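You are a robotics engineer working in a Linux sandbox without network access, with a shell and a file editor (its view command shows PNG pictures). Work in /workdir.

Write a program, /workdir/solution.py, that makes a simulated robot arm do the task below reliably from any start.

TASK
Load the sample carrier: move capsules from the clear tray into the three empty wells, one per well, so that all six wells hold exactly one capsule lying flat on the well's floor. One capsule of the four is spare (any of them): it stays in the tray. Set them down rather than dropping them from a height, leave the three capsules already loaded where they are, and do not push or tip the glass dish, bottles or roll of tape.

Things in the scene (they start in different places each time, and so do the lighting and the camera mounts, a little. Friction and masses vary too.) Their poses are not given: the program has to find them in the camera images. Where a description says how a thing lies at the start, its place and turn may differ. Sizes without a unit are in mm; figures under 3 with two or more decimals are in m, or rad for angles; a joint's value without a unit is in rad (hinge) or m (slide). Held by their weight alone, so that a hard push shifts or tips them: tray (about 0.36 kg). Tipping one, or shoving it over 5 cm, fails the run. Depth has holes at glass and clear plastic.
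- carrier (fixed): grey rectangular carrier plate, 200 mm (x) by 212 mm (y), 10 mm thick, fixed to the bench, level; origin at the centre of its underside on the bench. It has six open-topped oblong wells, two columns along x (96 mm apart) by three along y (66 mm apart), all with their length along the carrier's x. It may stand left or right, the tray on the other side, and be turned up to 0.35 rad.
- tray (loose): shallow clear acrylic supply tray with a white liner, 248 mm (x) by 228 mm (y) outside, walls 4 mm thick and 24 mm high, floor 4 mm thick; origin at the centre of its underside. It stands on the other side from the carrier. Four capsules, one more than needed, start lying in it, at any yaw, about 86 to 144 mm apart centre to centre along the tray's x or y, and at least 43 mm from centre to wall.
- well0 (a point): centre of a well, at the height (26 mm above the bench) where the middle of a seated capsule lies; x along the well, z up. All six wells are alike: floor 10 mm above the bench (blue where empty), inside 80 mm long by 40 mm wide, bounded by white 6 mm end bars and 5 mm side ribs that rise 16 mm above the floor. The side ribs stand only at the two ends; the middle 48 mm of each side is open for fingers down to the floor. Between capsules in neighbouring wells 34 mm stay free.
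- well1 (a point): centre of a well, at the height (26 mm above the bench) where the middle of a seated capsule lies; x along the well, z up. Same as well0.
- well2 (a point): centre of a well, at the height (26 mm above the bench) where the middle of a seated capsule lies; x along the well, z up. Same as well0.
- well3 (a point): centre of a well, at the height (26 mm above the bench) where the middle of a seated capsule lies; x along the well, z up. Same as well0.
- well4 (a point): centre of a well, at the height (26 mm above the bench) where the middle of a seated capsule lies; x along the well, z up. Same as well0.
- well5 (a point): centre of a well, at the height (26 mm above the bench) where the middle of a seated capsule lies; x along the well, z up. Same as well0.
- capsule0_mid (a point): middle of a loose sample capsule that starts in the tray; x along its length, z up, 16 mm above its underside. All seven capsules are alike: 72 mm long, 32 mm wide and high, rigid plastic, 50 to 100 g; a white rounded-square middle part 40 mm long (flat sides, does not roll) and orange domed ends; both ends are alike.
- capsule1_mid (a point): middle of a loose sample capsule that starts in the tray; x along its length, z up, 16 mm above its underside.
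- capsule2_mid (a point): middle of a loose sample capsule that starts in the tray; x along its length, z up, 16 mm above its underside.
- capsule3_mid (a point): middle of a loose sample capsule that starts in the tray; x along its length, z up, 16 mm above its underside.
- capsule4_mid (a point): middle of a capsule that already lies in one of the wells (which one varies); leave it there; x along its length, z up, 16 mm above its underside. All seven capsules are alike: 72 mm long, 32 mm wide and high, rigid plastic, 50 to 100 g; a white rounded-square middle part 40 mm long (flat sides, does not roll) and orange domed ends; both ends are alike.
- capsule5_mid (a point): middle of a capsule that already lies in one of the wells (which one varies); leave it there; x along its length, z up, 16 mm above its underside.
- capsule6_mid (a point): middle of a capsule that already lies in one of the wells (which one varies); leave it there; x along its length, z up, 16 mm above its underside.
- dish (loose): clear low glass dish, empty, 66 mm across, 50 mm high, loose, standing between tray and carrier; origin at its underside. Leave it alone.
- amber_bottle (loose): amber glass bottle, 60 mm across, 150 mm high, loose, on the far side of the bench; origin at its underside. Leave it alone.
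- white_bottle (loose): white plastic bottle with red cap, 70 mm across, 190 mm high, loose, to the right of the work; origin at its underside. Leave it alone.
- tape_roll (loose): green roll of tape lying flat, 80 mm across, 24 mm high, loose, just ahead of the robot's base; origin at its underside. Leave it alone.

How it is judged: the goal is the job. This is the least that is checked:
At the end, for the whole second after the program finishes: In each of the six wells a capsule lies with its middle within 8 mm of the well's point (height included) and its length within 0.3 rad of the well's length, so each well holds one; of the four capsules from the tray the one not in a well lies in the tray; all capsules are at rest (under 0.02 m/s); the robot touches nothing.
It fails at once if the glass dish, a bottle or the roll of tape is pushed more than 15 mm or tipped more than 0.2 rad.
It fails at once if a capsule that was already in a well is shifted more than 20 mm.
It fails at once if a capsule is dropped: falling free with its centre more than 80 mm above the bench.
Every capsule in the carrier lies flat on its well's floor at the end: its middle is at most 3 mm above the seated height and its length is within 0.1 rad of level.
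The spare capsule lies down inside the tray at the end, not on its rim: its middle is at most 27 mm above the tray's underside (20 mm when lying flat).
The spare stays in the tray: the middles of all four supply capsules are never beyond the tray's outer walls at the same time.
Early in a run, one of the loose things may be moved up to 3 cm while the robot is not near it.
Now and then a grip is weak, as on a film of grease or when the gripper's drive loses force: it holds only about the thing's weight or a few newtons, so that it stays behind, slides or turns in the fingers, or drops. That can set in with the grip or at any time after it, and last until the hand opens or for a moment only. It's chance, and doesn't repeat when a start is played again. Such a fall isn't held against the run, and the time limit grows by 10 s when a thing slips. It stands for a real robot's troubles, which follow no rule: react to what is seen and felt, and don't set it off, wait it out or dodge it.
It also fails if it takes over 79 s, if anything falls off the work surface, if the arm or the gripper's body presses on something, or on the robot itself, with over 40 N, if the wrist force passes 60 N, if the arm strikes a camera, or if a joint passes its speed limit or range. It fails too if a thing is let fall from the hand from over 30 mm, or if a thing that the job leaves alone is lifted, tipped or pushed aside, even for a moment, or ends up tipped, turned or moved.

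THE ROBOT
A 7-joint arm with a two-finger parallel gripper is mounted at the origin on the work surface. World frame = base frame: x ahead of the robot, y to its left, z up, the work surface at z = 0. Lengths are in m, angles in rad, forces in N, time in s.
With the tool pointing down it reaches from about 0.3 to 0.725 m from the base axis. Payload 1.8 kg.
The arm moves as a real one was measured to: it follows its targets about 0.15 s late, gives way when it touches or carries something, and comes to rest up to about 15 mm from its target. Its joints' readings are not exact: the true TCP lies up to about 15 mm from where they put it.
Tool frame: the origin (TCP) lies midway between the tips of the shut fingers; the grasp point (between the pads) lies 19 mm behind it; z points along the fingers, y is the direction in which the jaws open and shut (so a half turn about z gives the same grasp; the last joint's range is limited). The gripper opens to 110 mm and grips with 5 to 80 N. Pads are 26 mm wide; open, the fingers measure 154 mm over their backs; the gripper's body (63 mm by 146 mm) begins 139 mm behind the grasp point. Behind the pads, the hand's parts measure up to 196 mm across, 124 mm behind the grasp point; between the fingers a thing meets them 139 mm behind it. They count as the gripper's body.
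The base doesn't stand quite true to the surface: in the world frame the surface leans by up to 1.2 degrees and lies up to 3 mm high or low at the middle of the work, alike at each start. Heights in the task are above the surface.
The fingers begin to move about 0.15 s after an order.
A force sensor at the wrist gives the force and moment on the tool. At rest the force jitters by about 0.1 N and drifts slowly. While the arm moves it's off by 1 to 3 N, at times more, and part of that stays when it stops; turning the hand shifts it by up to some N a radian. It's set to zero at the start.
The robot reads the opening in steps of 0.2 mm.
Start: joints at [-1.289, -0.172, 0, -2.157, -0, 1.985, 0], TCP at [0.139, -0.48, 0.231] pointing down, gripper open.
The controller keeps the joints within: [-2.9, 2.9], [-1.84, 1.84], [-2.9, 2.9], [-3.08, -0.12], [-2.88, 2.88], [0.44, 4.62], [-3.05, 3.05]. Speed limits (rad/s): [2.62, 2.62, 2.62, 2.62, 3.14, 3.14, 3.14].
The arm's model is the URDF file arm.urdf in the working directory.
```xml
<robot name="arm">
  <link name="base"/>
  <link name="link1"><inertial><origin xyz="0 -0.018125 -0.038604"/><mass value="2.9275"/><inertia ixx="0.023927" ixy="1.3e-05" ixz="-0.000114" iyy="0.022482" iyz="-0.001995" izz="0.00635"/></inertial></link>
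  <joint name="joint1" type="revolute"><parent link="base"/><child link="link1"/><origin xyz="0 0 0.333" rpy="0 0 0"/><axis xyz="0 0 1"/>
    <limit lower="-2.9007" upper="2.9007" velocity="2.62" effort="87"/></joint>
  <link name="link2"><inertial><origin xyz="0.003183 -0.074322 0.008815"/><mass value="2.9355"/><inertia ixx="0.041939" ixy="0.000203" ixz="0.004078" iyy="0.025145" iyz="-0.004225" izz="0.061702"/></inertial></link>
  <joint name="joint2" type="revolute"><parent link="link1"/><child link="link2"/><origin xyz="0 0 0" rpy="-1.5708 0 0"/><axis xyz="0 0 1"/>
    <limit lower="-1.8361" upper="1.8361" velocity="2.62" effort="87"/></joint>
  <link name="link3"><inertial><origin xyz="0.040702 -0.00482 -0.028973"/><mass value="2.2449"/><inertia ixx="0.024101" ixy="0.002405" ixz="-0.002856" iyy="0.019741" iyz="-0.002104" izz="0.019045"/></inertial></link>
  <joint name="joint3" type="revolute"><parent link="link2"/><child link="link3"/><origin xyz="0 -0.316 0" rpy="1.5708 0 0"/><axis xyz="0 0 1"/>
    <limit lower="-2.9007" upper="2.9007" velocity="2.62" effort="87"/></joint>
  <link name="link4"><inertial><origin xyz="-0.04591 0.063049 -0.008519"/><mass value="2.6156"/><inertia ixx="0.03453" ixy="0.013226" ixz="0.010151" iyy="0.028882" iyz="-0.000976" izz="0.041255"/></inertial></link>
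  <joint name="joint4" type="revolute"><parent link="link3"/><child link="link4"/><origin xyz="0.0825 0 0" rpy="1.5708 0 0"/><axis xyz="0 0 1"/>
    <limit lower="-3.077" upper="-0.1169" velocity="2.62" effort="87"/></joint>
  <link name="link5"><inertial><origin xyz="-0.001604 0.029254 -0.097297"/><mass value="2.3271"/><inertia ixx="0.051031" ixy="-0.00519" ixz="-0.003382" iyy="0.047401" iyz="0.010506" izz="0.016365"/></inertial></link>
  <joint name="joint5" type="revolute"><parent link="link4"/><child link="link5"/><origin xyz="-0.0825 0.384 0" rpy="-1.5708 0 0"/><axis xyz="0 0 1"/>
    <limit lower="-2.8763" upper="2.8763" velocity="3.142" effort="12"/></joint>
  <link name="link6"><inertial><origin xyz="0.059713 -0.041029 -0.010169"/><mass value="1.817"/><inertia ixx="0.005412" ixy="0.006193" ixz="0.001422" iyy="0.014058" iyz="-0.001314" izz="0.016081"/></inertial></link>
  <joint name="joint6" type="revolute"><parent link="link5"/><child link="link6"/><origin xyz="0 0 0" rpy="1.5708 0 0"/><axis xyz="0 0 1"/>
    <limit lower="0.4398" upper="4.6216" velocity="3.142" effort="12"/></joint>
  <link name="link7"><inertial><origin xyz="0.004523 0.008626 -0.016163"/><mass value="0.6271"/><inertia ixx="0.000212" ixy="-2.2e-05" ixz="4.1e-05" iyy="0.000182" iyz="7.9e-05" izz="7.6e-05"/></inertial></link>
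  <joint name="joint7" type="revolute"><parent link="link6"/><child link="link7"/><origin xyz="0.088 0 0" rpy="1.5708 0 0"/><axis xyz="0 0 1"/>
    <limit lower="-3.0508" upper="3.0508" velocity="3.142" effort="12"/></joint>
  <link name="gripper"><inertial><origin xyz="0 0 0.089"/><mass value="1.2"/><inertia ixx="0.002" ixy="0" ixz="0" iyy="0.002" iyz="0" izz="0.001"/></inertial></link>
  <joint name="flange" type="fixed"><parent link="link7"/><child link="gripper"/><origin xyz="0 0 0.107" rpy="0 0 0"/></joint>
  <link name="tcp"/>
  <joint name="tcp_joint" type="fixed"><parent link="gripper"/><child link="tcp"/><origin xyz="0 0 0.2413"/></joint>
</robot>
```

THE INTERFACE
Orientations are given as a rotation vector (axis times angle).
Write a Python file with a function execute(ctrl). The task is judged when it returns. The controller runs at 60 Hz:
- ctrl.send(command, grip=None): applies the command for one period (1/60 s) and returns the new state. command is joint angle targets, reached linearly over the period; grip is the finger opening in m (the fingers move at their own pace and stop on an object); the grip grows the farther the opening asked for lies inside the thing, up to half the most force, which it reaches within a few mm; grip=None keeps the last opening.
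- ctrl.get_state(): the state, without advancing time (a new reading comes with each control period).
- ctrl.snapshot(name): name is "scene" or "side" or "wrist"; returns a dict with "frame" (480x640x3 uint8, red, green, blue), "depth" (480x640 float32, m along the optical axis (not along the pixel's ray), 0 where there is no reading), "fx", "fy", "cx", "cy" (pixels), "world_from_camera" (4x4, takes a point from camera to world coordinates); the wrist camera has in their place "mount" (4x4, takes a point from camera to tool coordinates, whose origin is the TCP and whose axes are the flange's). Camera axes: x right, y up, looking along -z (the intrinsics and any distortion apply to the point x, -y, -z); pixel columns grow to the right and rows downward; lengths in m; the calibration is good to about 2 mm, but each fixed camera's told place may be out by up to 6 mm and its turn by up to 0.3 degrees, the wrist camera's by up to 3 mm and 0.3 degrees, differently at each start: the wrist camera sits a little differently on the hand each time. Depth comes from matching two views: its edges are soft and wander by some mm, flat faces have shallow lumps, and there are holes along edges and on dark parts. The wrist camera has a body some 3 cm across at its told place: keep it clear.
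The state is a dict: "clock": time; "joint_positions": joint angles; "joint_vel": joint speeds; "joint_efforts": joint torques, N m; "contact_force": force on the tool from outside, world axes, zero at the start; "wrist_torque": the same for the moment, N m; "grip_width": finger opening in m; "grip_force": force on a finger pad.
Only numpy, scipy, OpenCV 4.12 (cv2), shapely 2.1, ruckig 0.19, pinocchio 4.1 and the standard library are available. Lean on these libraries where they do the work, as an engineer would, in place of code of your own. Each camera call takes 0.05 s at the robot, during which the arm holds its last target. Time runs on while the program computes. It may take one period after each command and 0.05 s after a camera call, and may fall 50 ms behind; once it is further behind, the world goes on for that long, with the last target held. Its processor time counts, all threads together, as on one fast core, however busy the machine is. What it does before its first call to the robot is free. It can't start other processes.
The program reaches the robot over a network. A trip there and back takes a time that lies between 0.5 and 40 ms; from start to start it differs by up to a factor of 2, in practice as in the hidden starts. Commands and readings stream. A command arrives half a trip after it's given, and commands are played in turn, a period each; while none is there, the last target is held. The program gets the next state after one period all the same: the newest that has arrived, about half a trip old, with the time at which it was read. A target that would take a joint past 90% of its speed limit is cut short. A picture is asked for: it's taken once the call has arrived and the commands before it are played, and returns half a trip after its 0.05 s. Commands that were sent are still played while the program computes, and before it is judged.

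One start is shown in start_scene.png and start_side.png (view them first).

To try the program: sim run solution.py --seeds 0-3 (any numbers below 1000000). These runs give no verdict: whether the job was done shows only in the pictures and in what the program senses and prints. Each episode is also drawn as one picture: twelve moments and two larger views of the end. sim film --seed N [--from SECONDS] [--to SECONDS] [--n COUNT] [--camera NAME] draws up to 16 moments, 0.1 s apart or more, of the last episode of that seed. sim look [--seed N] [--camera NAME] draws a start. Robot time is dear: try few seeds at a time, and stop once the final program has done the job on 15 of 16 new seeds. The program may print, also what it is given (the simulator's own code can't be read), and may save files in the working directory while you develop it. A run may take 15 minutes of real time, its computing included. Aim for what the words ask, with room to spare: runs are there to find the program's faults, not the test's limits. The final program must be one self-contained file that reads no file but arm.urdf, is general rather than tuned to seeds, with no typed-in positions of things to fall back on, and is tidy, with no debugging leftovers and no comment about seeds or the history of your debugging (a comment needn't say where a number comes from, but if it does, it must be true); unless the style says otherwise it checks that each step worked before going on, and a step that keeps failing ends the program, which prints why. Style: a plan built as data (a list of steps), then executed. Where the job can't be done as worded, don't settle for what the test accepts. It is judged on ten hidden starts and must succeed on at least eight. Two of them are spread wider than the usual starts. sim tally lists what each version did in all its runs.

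View /workdir/start_scene.png

View /workdir/start_side.png

```bash
cd /workdir; ls -la; sim --help; sim run --help; nproc; python3 -V
```

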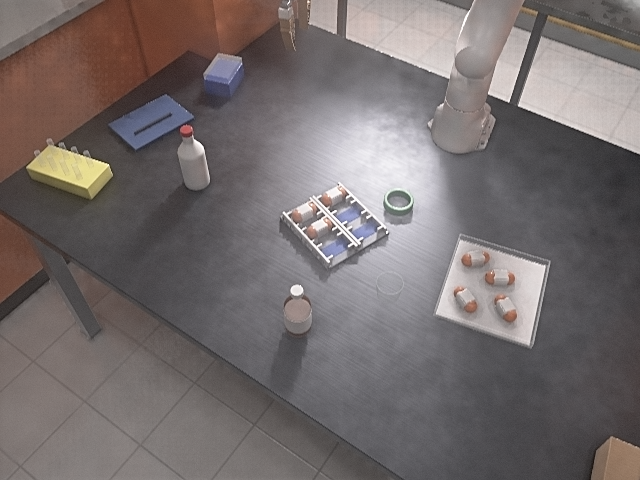

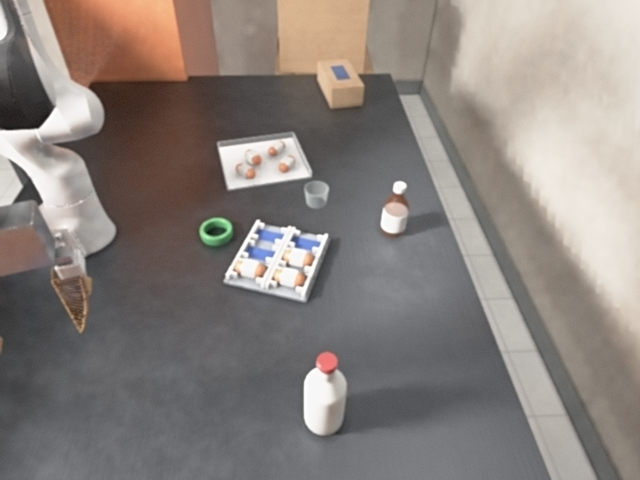

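```text
total 784
drwxr-xr-x  3 agent agent   4096 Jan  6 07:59 .
drwxr-xr-x 23 root  root    4096 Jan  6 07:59 ..
-rw-r--r--  1 agent agent   3548 Jan  1  1970 arm.urdf
drwxr-xr-x  2 agent agent   4096 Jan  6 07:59 pics
-rw-r--r--  1 agent agent 415724 Jan  1  1970 start_scene.png
-rw-r--r--  1 agent agent 366726 Jan  1  1970 start_side.png
usage: sim [-h] {run,look,film,tally} ...

positional arguments:
  {run,look,film,tally}

options:
  -h, --help            show this help message and exit
usage: sim run [-h] [--seeds SEEDS] [--film] program

positional arguments:
  program

options:
  -h, --help     show this help message and exit
  --seeds SEEDS
  --film
4
Python 3.13.15
```

```bash
cd /workdir; sim look --help; sim film --help; sim tally; ls pics; sim look --seed 1 --camera wrist; sim look --seed 1;  sim look --seed 2; python3 -c "import matplotlib; print('mpl')"; pip list 2>/dev/null
```

```text
usage: sim look [-h] [--seed SEED] [--camera CAMERA]

options:
  -h, --help       show this help message and exit
  --seed SEED
  --camera CAMERA
usage: sim film [-h] [--seed SEED] [--from START] [--to STOP] [--n N]
                [--camera CAMERA]

options:
  -h, --help       show this help message and exit
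  --seed SEED
  --from START
  --to STOP
  --n N
  --camera CAMERA
no runs yet
picture: /workdir/pics/look_1.png
picture: /workdir/pics/look_2.png
picture: /workdir/pics/look_3.png
Traceback (most recent call last):
  File "<string>", line 1, in <module>
    import matplotlib; print('mpl')
    ^^^^^^^^^^^^^^^^^
ModuleNotFoundError: No module named 'matplotlib'
```

View /workdir/pics/look_1.png

View /workdir/pics/look_2.png

View /workdir/pics/look_3.png

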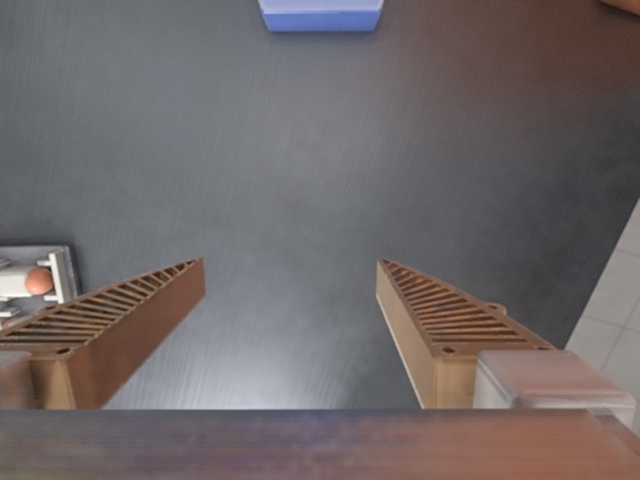

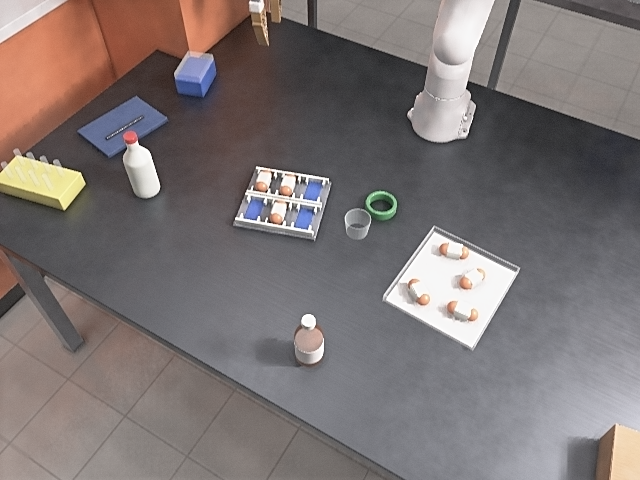

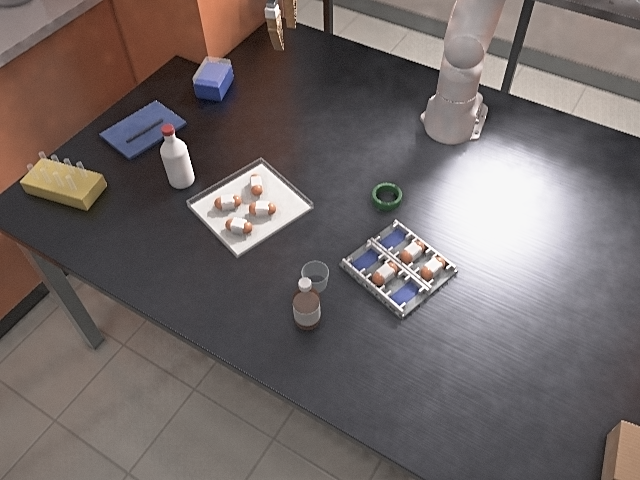

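```bash
mkdir -p /workdir/dev /workdir/data; cd /workdir; cat > dev/explore.py <<'E'
import numpy as np, pinocchio as pin, pickle, time, os
from scipy.spatial.transform import Rotation as Ro
m=pin.buildModelFromUrdf('arm.urdf'); d=m.createData(); F=m.getFrameId('tcp')
def fk(q):
    pin.framesForwardKinematics(m,d,np.array(q)); return d.oMf[F].homogeneous.copy()
def ik(p,yaw,q):
    R=Ro.from_euler('z',yaw).as_matrix()@np.diag([1,-1,-1.]); q=np.array(q)
    for i in range(50):
        T=fk(q); e=np.r_[p-T[:3,3],pin.log3(R@T[:3,:3].T)]
        if np.abs(e).max()<1e-6: break
        J=pin.computeFrameJacobian(m,d,q,F,pin.LOCAL_WORLD_ALIGNED); J[:,2]=0
        dq=np.linalg.lstsq(J,e,rcond=1e-4)[0]; q+=dq*min(1,.3/np.abs(dq).max())
    return q
def execute(c):
    log=[];shots=[]
    s=c.get_state(); print(s); qc=np.array(s['joint_positions'])
    def snap(n,tag):
        x=dict(c.snapshot(n)); x['name']=n; x['tag']=tag; x['state']=c.get_state(); shots.append(x); return x
    for n in('scene','side','wrist'):
        x=snap(n,'start'); print({k:v for k,v in x.items() if k not in('frame','depth','state')})
    def go(p,yaw,T,g=None,hold=40):
        nonlocal qc
        q1=ik(np.array(p),yaw,qc); N=int(T*60)
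        for i in range(1,N+1+hold):
            u=min(1,i/N); q=qc+(q1-qc)*u**3*(10-15*u+6*u*u); s=c.send(q,g); log.append((q,s))
        qc=q1; print(p,yaw,np.round((fk(s['joint_positions'])[:3,3]-p)*1e3,1),np.round(s['joint_positions']-q1,4),np.round(s['contact_force'],1),s['grip_width'])
    go([.139,-.48,.33],-1.289,.8,hold=0)
    go([.45,-.2,.28],0,1.5); snap('wrist','a')
    go([.45,-.2,.16],0,1); snap('wrist','b')
    go([.45,0,.28],0,1); snap('wrist','c');snap('scene','c');snap('side','c')
    go([.45,.2,.28],0,1); snap('wrist','d')
    go([.45,.2,.16],0,1); snap('wrist','e')
    go([.45,.2,.16],1.2,1.2,.05); snap('wrist','f')
    go([.45,.2,.16],-1.2,1.8,.032); snap('wrist','g')
    go([.45,.2,.10],0,1.2,0.0); snap('wrist','h');snap('scene','h');snap('side','h')
    go([.45,.2,.16],0,1,0.06); snap('wrist','i')
    go([.45,-.2,.16],0,1.5,0.06); snap('wrist','j')
    n=len(os.listdir('data'))
    pickle.dump((shots,log),open(f'data/ex{n}.pkl','wb'))
E
sim run dev/explore.py --seeds 1-2; ls data
```

```text
seed 1: ran (22.24 s)
  peaks (forces smoothed over 0.04 s; joint_speed as a share of its limit): {'wrist_N': 3.07, 'joint_speed': 0.69}
  printed:
    {'clock': 0.0, 'joint_positions': array([-1.28899850e+00, -1.67446967e-01,  1.55067937e-06, -2.15607912e+00,
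            2.09153688e-06,  1.98540910e+00, -3.43842333e-06]), 'joint_vel': array([-0.00126766, -0.00016261,  0.00179641,  0.00086868,  0.00078589,
            0.00134831,  0.00061909]), 'joint_efforts': array([ -0.25570683, -27.83920783,  -0.44448307,  25.6400142 ,
             0.73598977,   2.72781247,  -0.04976213]), 'contact_force': array([0., 0., 0.]), 'wrist_torque': array([ 0.00435552, -0.00996522,  0.00294831]), 'grip_force': 0.0, 'grip_width': 0.11046600000000001}
    {'fx': 600.6408970728185, 'fy': 600.6408970728185, 'cx': 322.5053589301928, 'cy': 239.00160419009458, 'world_from_camera': array([[-0.50824561, -0.6829384 ,  0.52467279,  1.31590468],
           [ 0.86109894, -0.41286292,  0.29673696,  0.37282597],
           [ 0.01396488,  0.60261044,  0.7979133 ,  1.18612213],
           [ 0.        ,  0.        ,  0.        ,  1.        ]]), 'name': 'scene', 'tag': 'start'}
    {'fx': 468.6151621231171, 'fy': 468.6151621231171, 'cx': 311.9747269385357, 'cy': 236.6960877235569, 'world_from_camera': array([[ 0.9974142 ,  0.05915163, -0.04081657,  0.52230671],
           [-0.07002431,  0.67209221, -0.737149  , -0.91360009],
           [-0.01617107,  0.73810104,  0.67449637,  0.81865781],
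           [ 0.        ,  0.        ,  0.        ,  1.        ]]), 'name': 'side', 'tag': 'start'}
    {'fx': 359.24090719840706, 'fy': 359.24090719840706, 'cx': 323.7711635113072, 'cy': 240.73124560488853, 'mount': array([[-5.82214247e-04,  9.78621218e-01,  2.05670057e-01,
             6.91397409e-02],
           [ 9.99999794e-01,  6.25490351e-04, -1.45397940e-04,
             1.78765856e-02],
           [-2.70934145e-04,  2.05669930e-01, -9.78621381e-01,
            -2.20764632e-01],
           [ 0.00000000e+00,  0.00000000e+00,  0.00000000e+00,
             1.00000000e+00]]), 'name': 'wrist', 'tag': 'start'}
    [0.139, -0.48, 0.33] -1.289 [ 2.3 -7.9 -6.7] [-0.0001 -0.0062 -0.     -0.0303  0.      0.0528 -0.0001] [-0.3  0.1  2.4] 0.11046600000000001
    [0.45, -0.2, 0.28] 0 [-2.3  0.4 -1.7] [-0.0135  0.0243  0.0128  0.0273  0.     -0.0323  0.0163] [0.3 1.1 0. ] 0.11046600000000001
    [0.45, -0.2, 0.16] 0 [-3.2  0.8 -3.7] [-0.0135  0.0183  0.0128  0.0161  0.     -0.0231  0.0163] [ 0.3  1.  -0.1] 0.11046600000000001
    [0.45, 0, 0.28] 0 [ 4.4 -2.1 -2. ] [-0.0141 -0.0011  0.0106 -0.0094  0.      0.0228 -0.02  ] [ 0.2  1.1 -0. ] 0.11046600000000001
    [0.45, 0.2, 0.28] 0 [ 1.1 -1.1 -3.6] [-0.0119 -0.0062  0.0093 -0.0176  0.      0.02   -0.0187] [0.3 1.2 0.2] 0.11046600000000001
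    [0.45, 0.2, 0.16] 0 [-2.2 -2.6 -3.5] [-0.0119  0.0179  0.0093  0.016   0.     -0.0226 -0.0187] [ 0.3  1.  -0. ] 0.11046600000000001
    [0.45, 0.2, 0.16] 1.2 [-2.8 -1.3 -3.5] [-0.009   0.0178  0.0093  0.016   0.     -0.0226  0.0175] [-0.5  1.4  0. ] 0.049932000000000004
    [0.45, 0.2, 0.16] -1.2 [-2.7 -1.5 -3.5] [-0.009   0.0178  0.0089  0.016   0.     -0.0226 -0.022 ] [0.1 0.2 0.1] 0.031977
    [0.45, 0.2, 0.1] 0 [-3.6 -1.7 -1. ] [-0.0089  0.0083  0.0089  0.0124  0.     -0.0255  0.0177] [0.2 1.1 0.1] 0.000513
    [0.45, 0.2, 0.16] 0 [ 4.7  1.8 -3.8] [-0.0089  0.0037  0.0089 -0.011   0.      0.0322  0.0174] [ 0.3  1.  -0.1] 0.060021000000000005
    [0.45, -0.2, 0.16] 0 [ 5.  -0.9 -3.9] [ 0.0168  0.0037 -0.0151 -0.0109  0.      0.0317  0.0152] [0.3 0.8 0. ] 0.060021000000000005
seed 2: ran (22.17 s, 0.09 s of it while the program computed)
  peaks (forces smoothed over 0.04 s; joint_speed as a share of its limit): {'wrist_N': 3.07, 'joint_speed': 0.69}
  printed:
    {'clock': 0.0, 'joint_positions': array([-1.28898767e+00, -1.67446692e-01,  6.72178400e-06, -2.15607187e+00,
           -6.65596267e-06,  1.98541555e+00,  1.91986119e-06]), 'joint_vel': array([ 0.00088299,  0.0004183 ,  0.00109695, -0.00145231,  0.00060616,
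            0.00060542,  0.00016903]), 'joint_efforts': array([ -0.25730894, -27.84885511,  -0.46019157,  25.6273882 ,
             0.72950673,   2.72448909,  -0.06096613]), 'contact_force': array([0., 0., 0.]), 'wrist_torque': array([ 0.00109692,  0.00572271, -0.0031168 ]), 'grip_force': 0.0, 'grip_width': 0.11046600000000001}
    {'fx': 600.6408970728185, 'fy': 600.6408970728185, 'cx': 322.5053589301928, 'cy': 239.00160419009458, 'world_from_camera': array([[-0.52476906, -0.6786732 ,  0.51382889,  1.33228454],
           [ 0.85122265, -0.41403386,  0.32248405,  0.40009066],
           [-0.00611872,  0.60661244,  0.79497416,  1.2107015 ],
           [ 0.        ,  0.        ,  0.        ,  1.        ]]), 'name': 'scene', 'tag': 'start'}
    {'fx': 468.6151621231171, 'fy': 468.6151621231171, 'cx': 311.9747269385357, 'cy': 236.6960877235569, 'world_from_camera': array([[ 0.99795483,  0.03138871, -0.05568582,  0.51845948],
           [-0.06189526,  0.69216843, -0.71907708, -0.90994229],
           [ 0.01597306,  0.72105313,  0.69269563,  0.84044113],
           [ 0.        ,  0.        ,  0.        ,  1.        ]]), 'name': 'side', 'tag': 'start'}
    {'fx': 359.24090719840706, 'fy': 359.24090719840706, 'cx': 323.7711635113072, 'cy': 240.73124560488853, 'mount': array([[-5.82214247e-04,  9.78621218e-01,  2.05670057e-01,
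             6.91331946e-02],
           [ 9.99999794e-01,  6.25490351e-04, -1.45397940e-04,
             1.78713785e-02],
           [-2.70934145e-04,  2.05669930e-01, -9.78621381e-01,
            -2.20768399e-01],
           [ 0.00000000e+00,  0.00000000e+00,  0.00000000e+00,
             1.00000000e+00]]), 'name': 'wrist', 'tag': 'start'}
    [0.139, -0.48, 0.33] -1.289 [ 2.2 -7.7 -5.7] [-0.0001 -0.0068  0.     -0.0283  0.      0.0501 -0.0001] [0.1 0.6 2.5] 0.11046600000000001
    [0.45, -0.2, 0.28] 0 [-2.3  0.4 -1.7] [-0.0135  0.0243  0.0128  0.0273  0.     -0.0324  0.0163] [ 0.1  0.4 -0. ] 0.11046600000000001
    [0.45, -0.2, 0.16] 0 [-3.2  0.8 -3.7] [-0.0135  0.0183  0.0128  0.0161  0.     -0.0231  0.0163] [0.1 0.4 0.2] 0.11046600000000001
    [0.45, 0, 0.28] 0 [ 4.4 -2.1 -2. ] [-0.0141 -0.0011  0.0106 -0.0094  0.      0.0228 -0.02  ] [-0.1  0.2 -0.1] 0.11046600000000001
    [0.45, 0.2, 0.28] 0 [ 1.1 -1.1 -3.7] [-0.0119 -0.0062  0.0093 -0.0176  0.      0.02   -0.0187] [-0.1  0.3  0. ] 0.11046600000000001
    [0.45, 0.2, 0.16] 0 [-2.2 -2.6 -3.5] [-0.0119  0.0178  0.0093  0.016   0.     -0.0227 -0.0187] [-0.1  0.4  0.1] 0.11046600000000001
    [0.45, 0.2, 0.16] 1.2 [-2.8 -1.3 -3.5] [-0.009   0.0178  0.0093  0.016   0.     -0.0226  0.0175] [-0.2  0.4  0.2] 0.049932000000000004
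    [0.45, 0.2, 0.16] -1.2 [-2.7 -1.5 -3.5] [-0.009   0.0178  0.0089  0.016   0.     -0.0226 -0.022 ] [ 0.1  0.1 -0.1] 0.031977
    [0.45, 0.2, 0.1] 0 [-3.6 -1.7 -1. ] [-0.0089  0.0083  0.0089  0.0124  0.     -0.0254  0.0177] [-0.   0.4 -0. ] 0.000513
    [0.45, 0.2, 0.16] 0 [ 4.7  1.8 -3.9] [-0.0089  0.0037  0.0089 -0.011   0.      0.0322  0.0174] [-0.   0.4 -0.1] 0.060021000000000005
    [0.45, -0.2, 0.16] 0 [ 5.  -0.9 -3.9] [ 0.0168  0.0037 -0.0151 -0.011   0.      0.0317  0.0152] [-0.   0.3 -0. ] 0.060021000000000005
seed 1 drawn, picture: /workdir/pics/film_2_1.png
seed 2 drawn, picture: /workdir/pics/film_2_2.png
2 run
ex0.pkl
ex1.pkl
```

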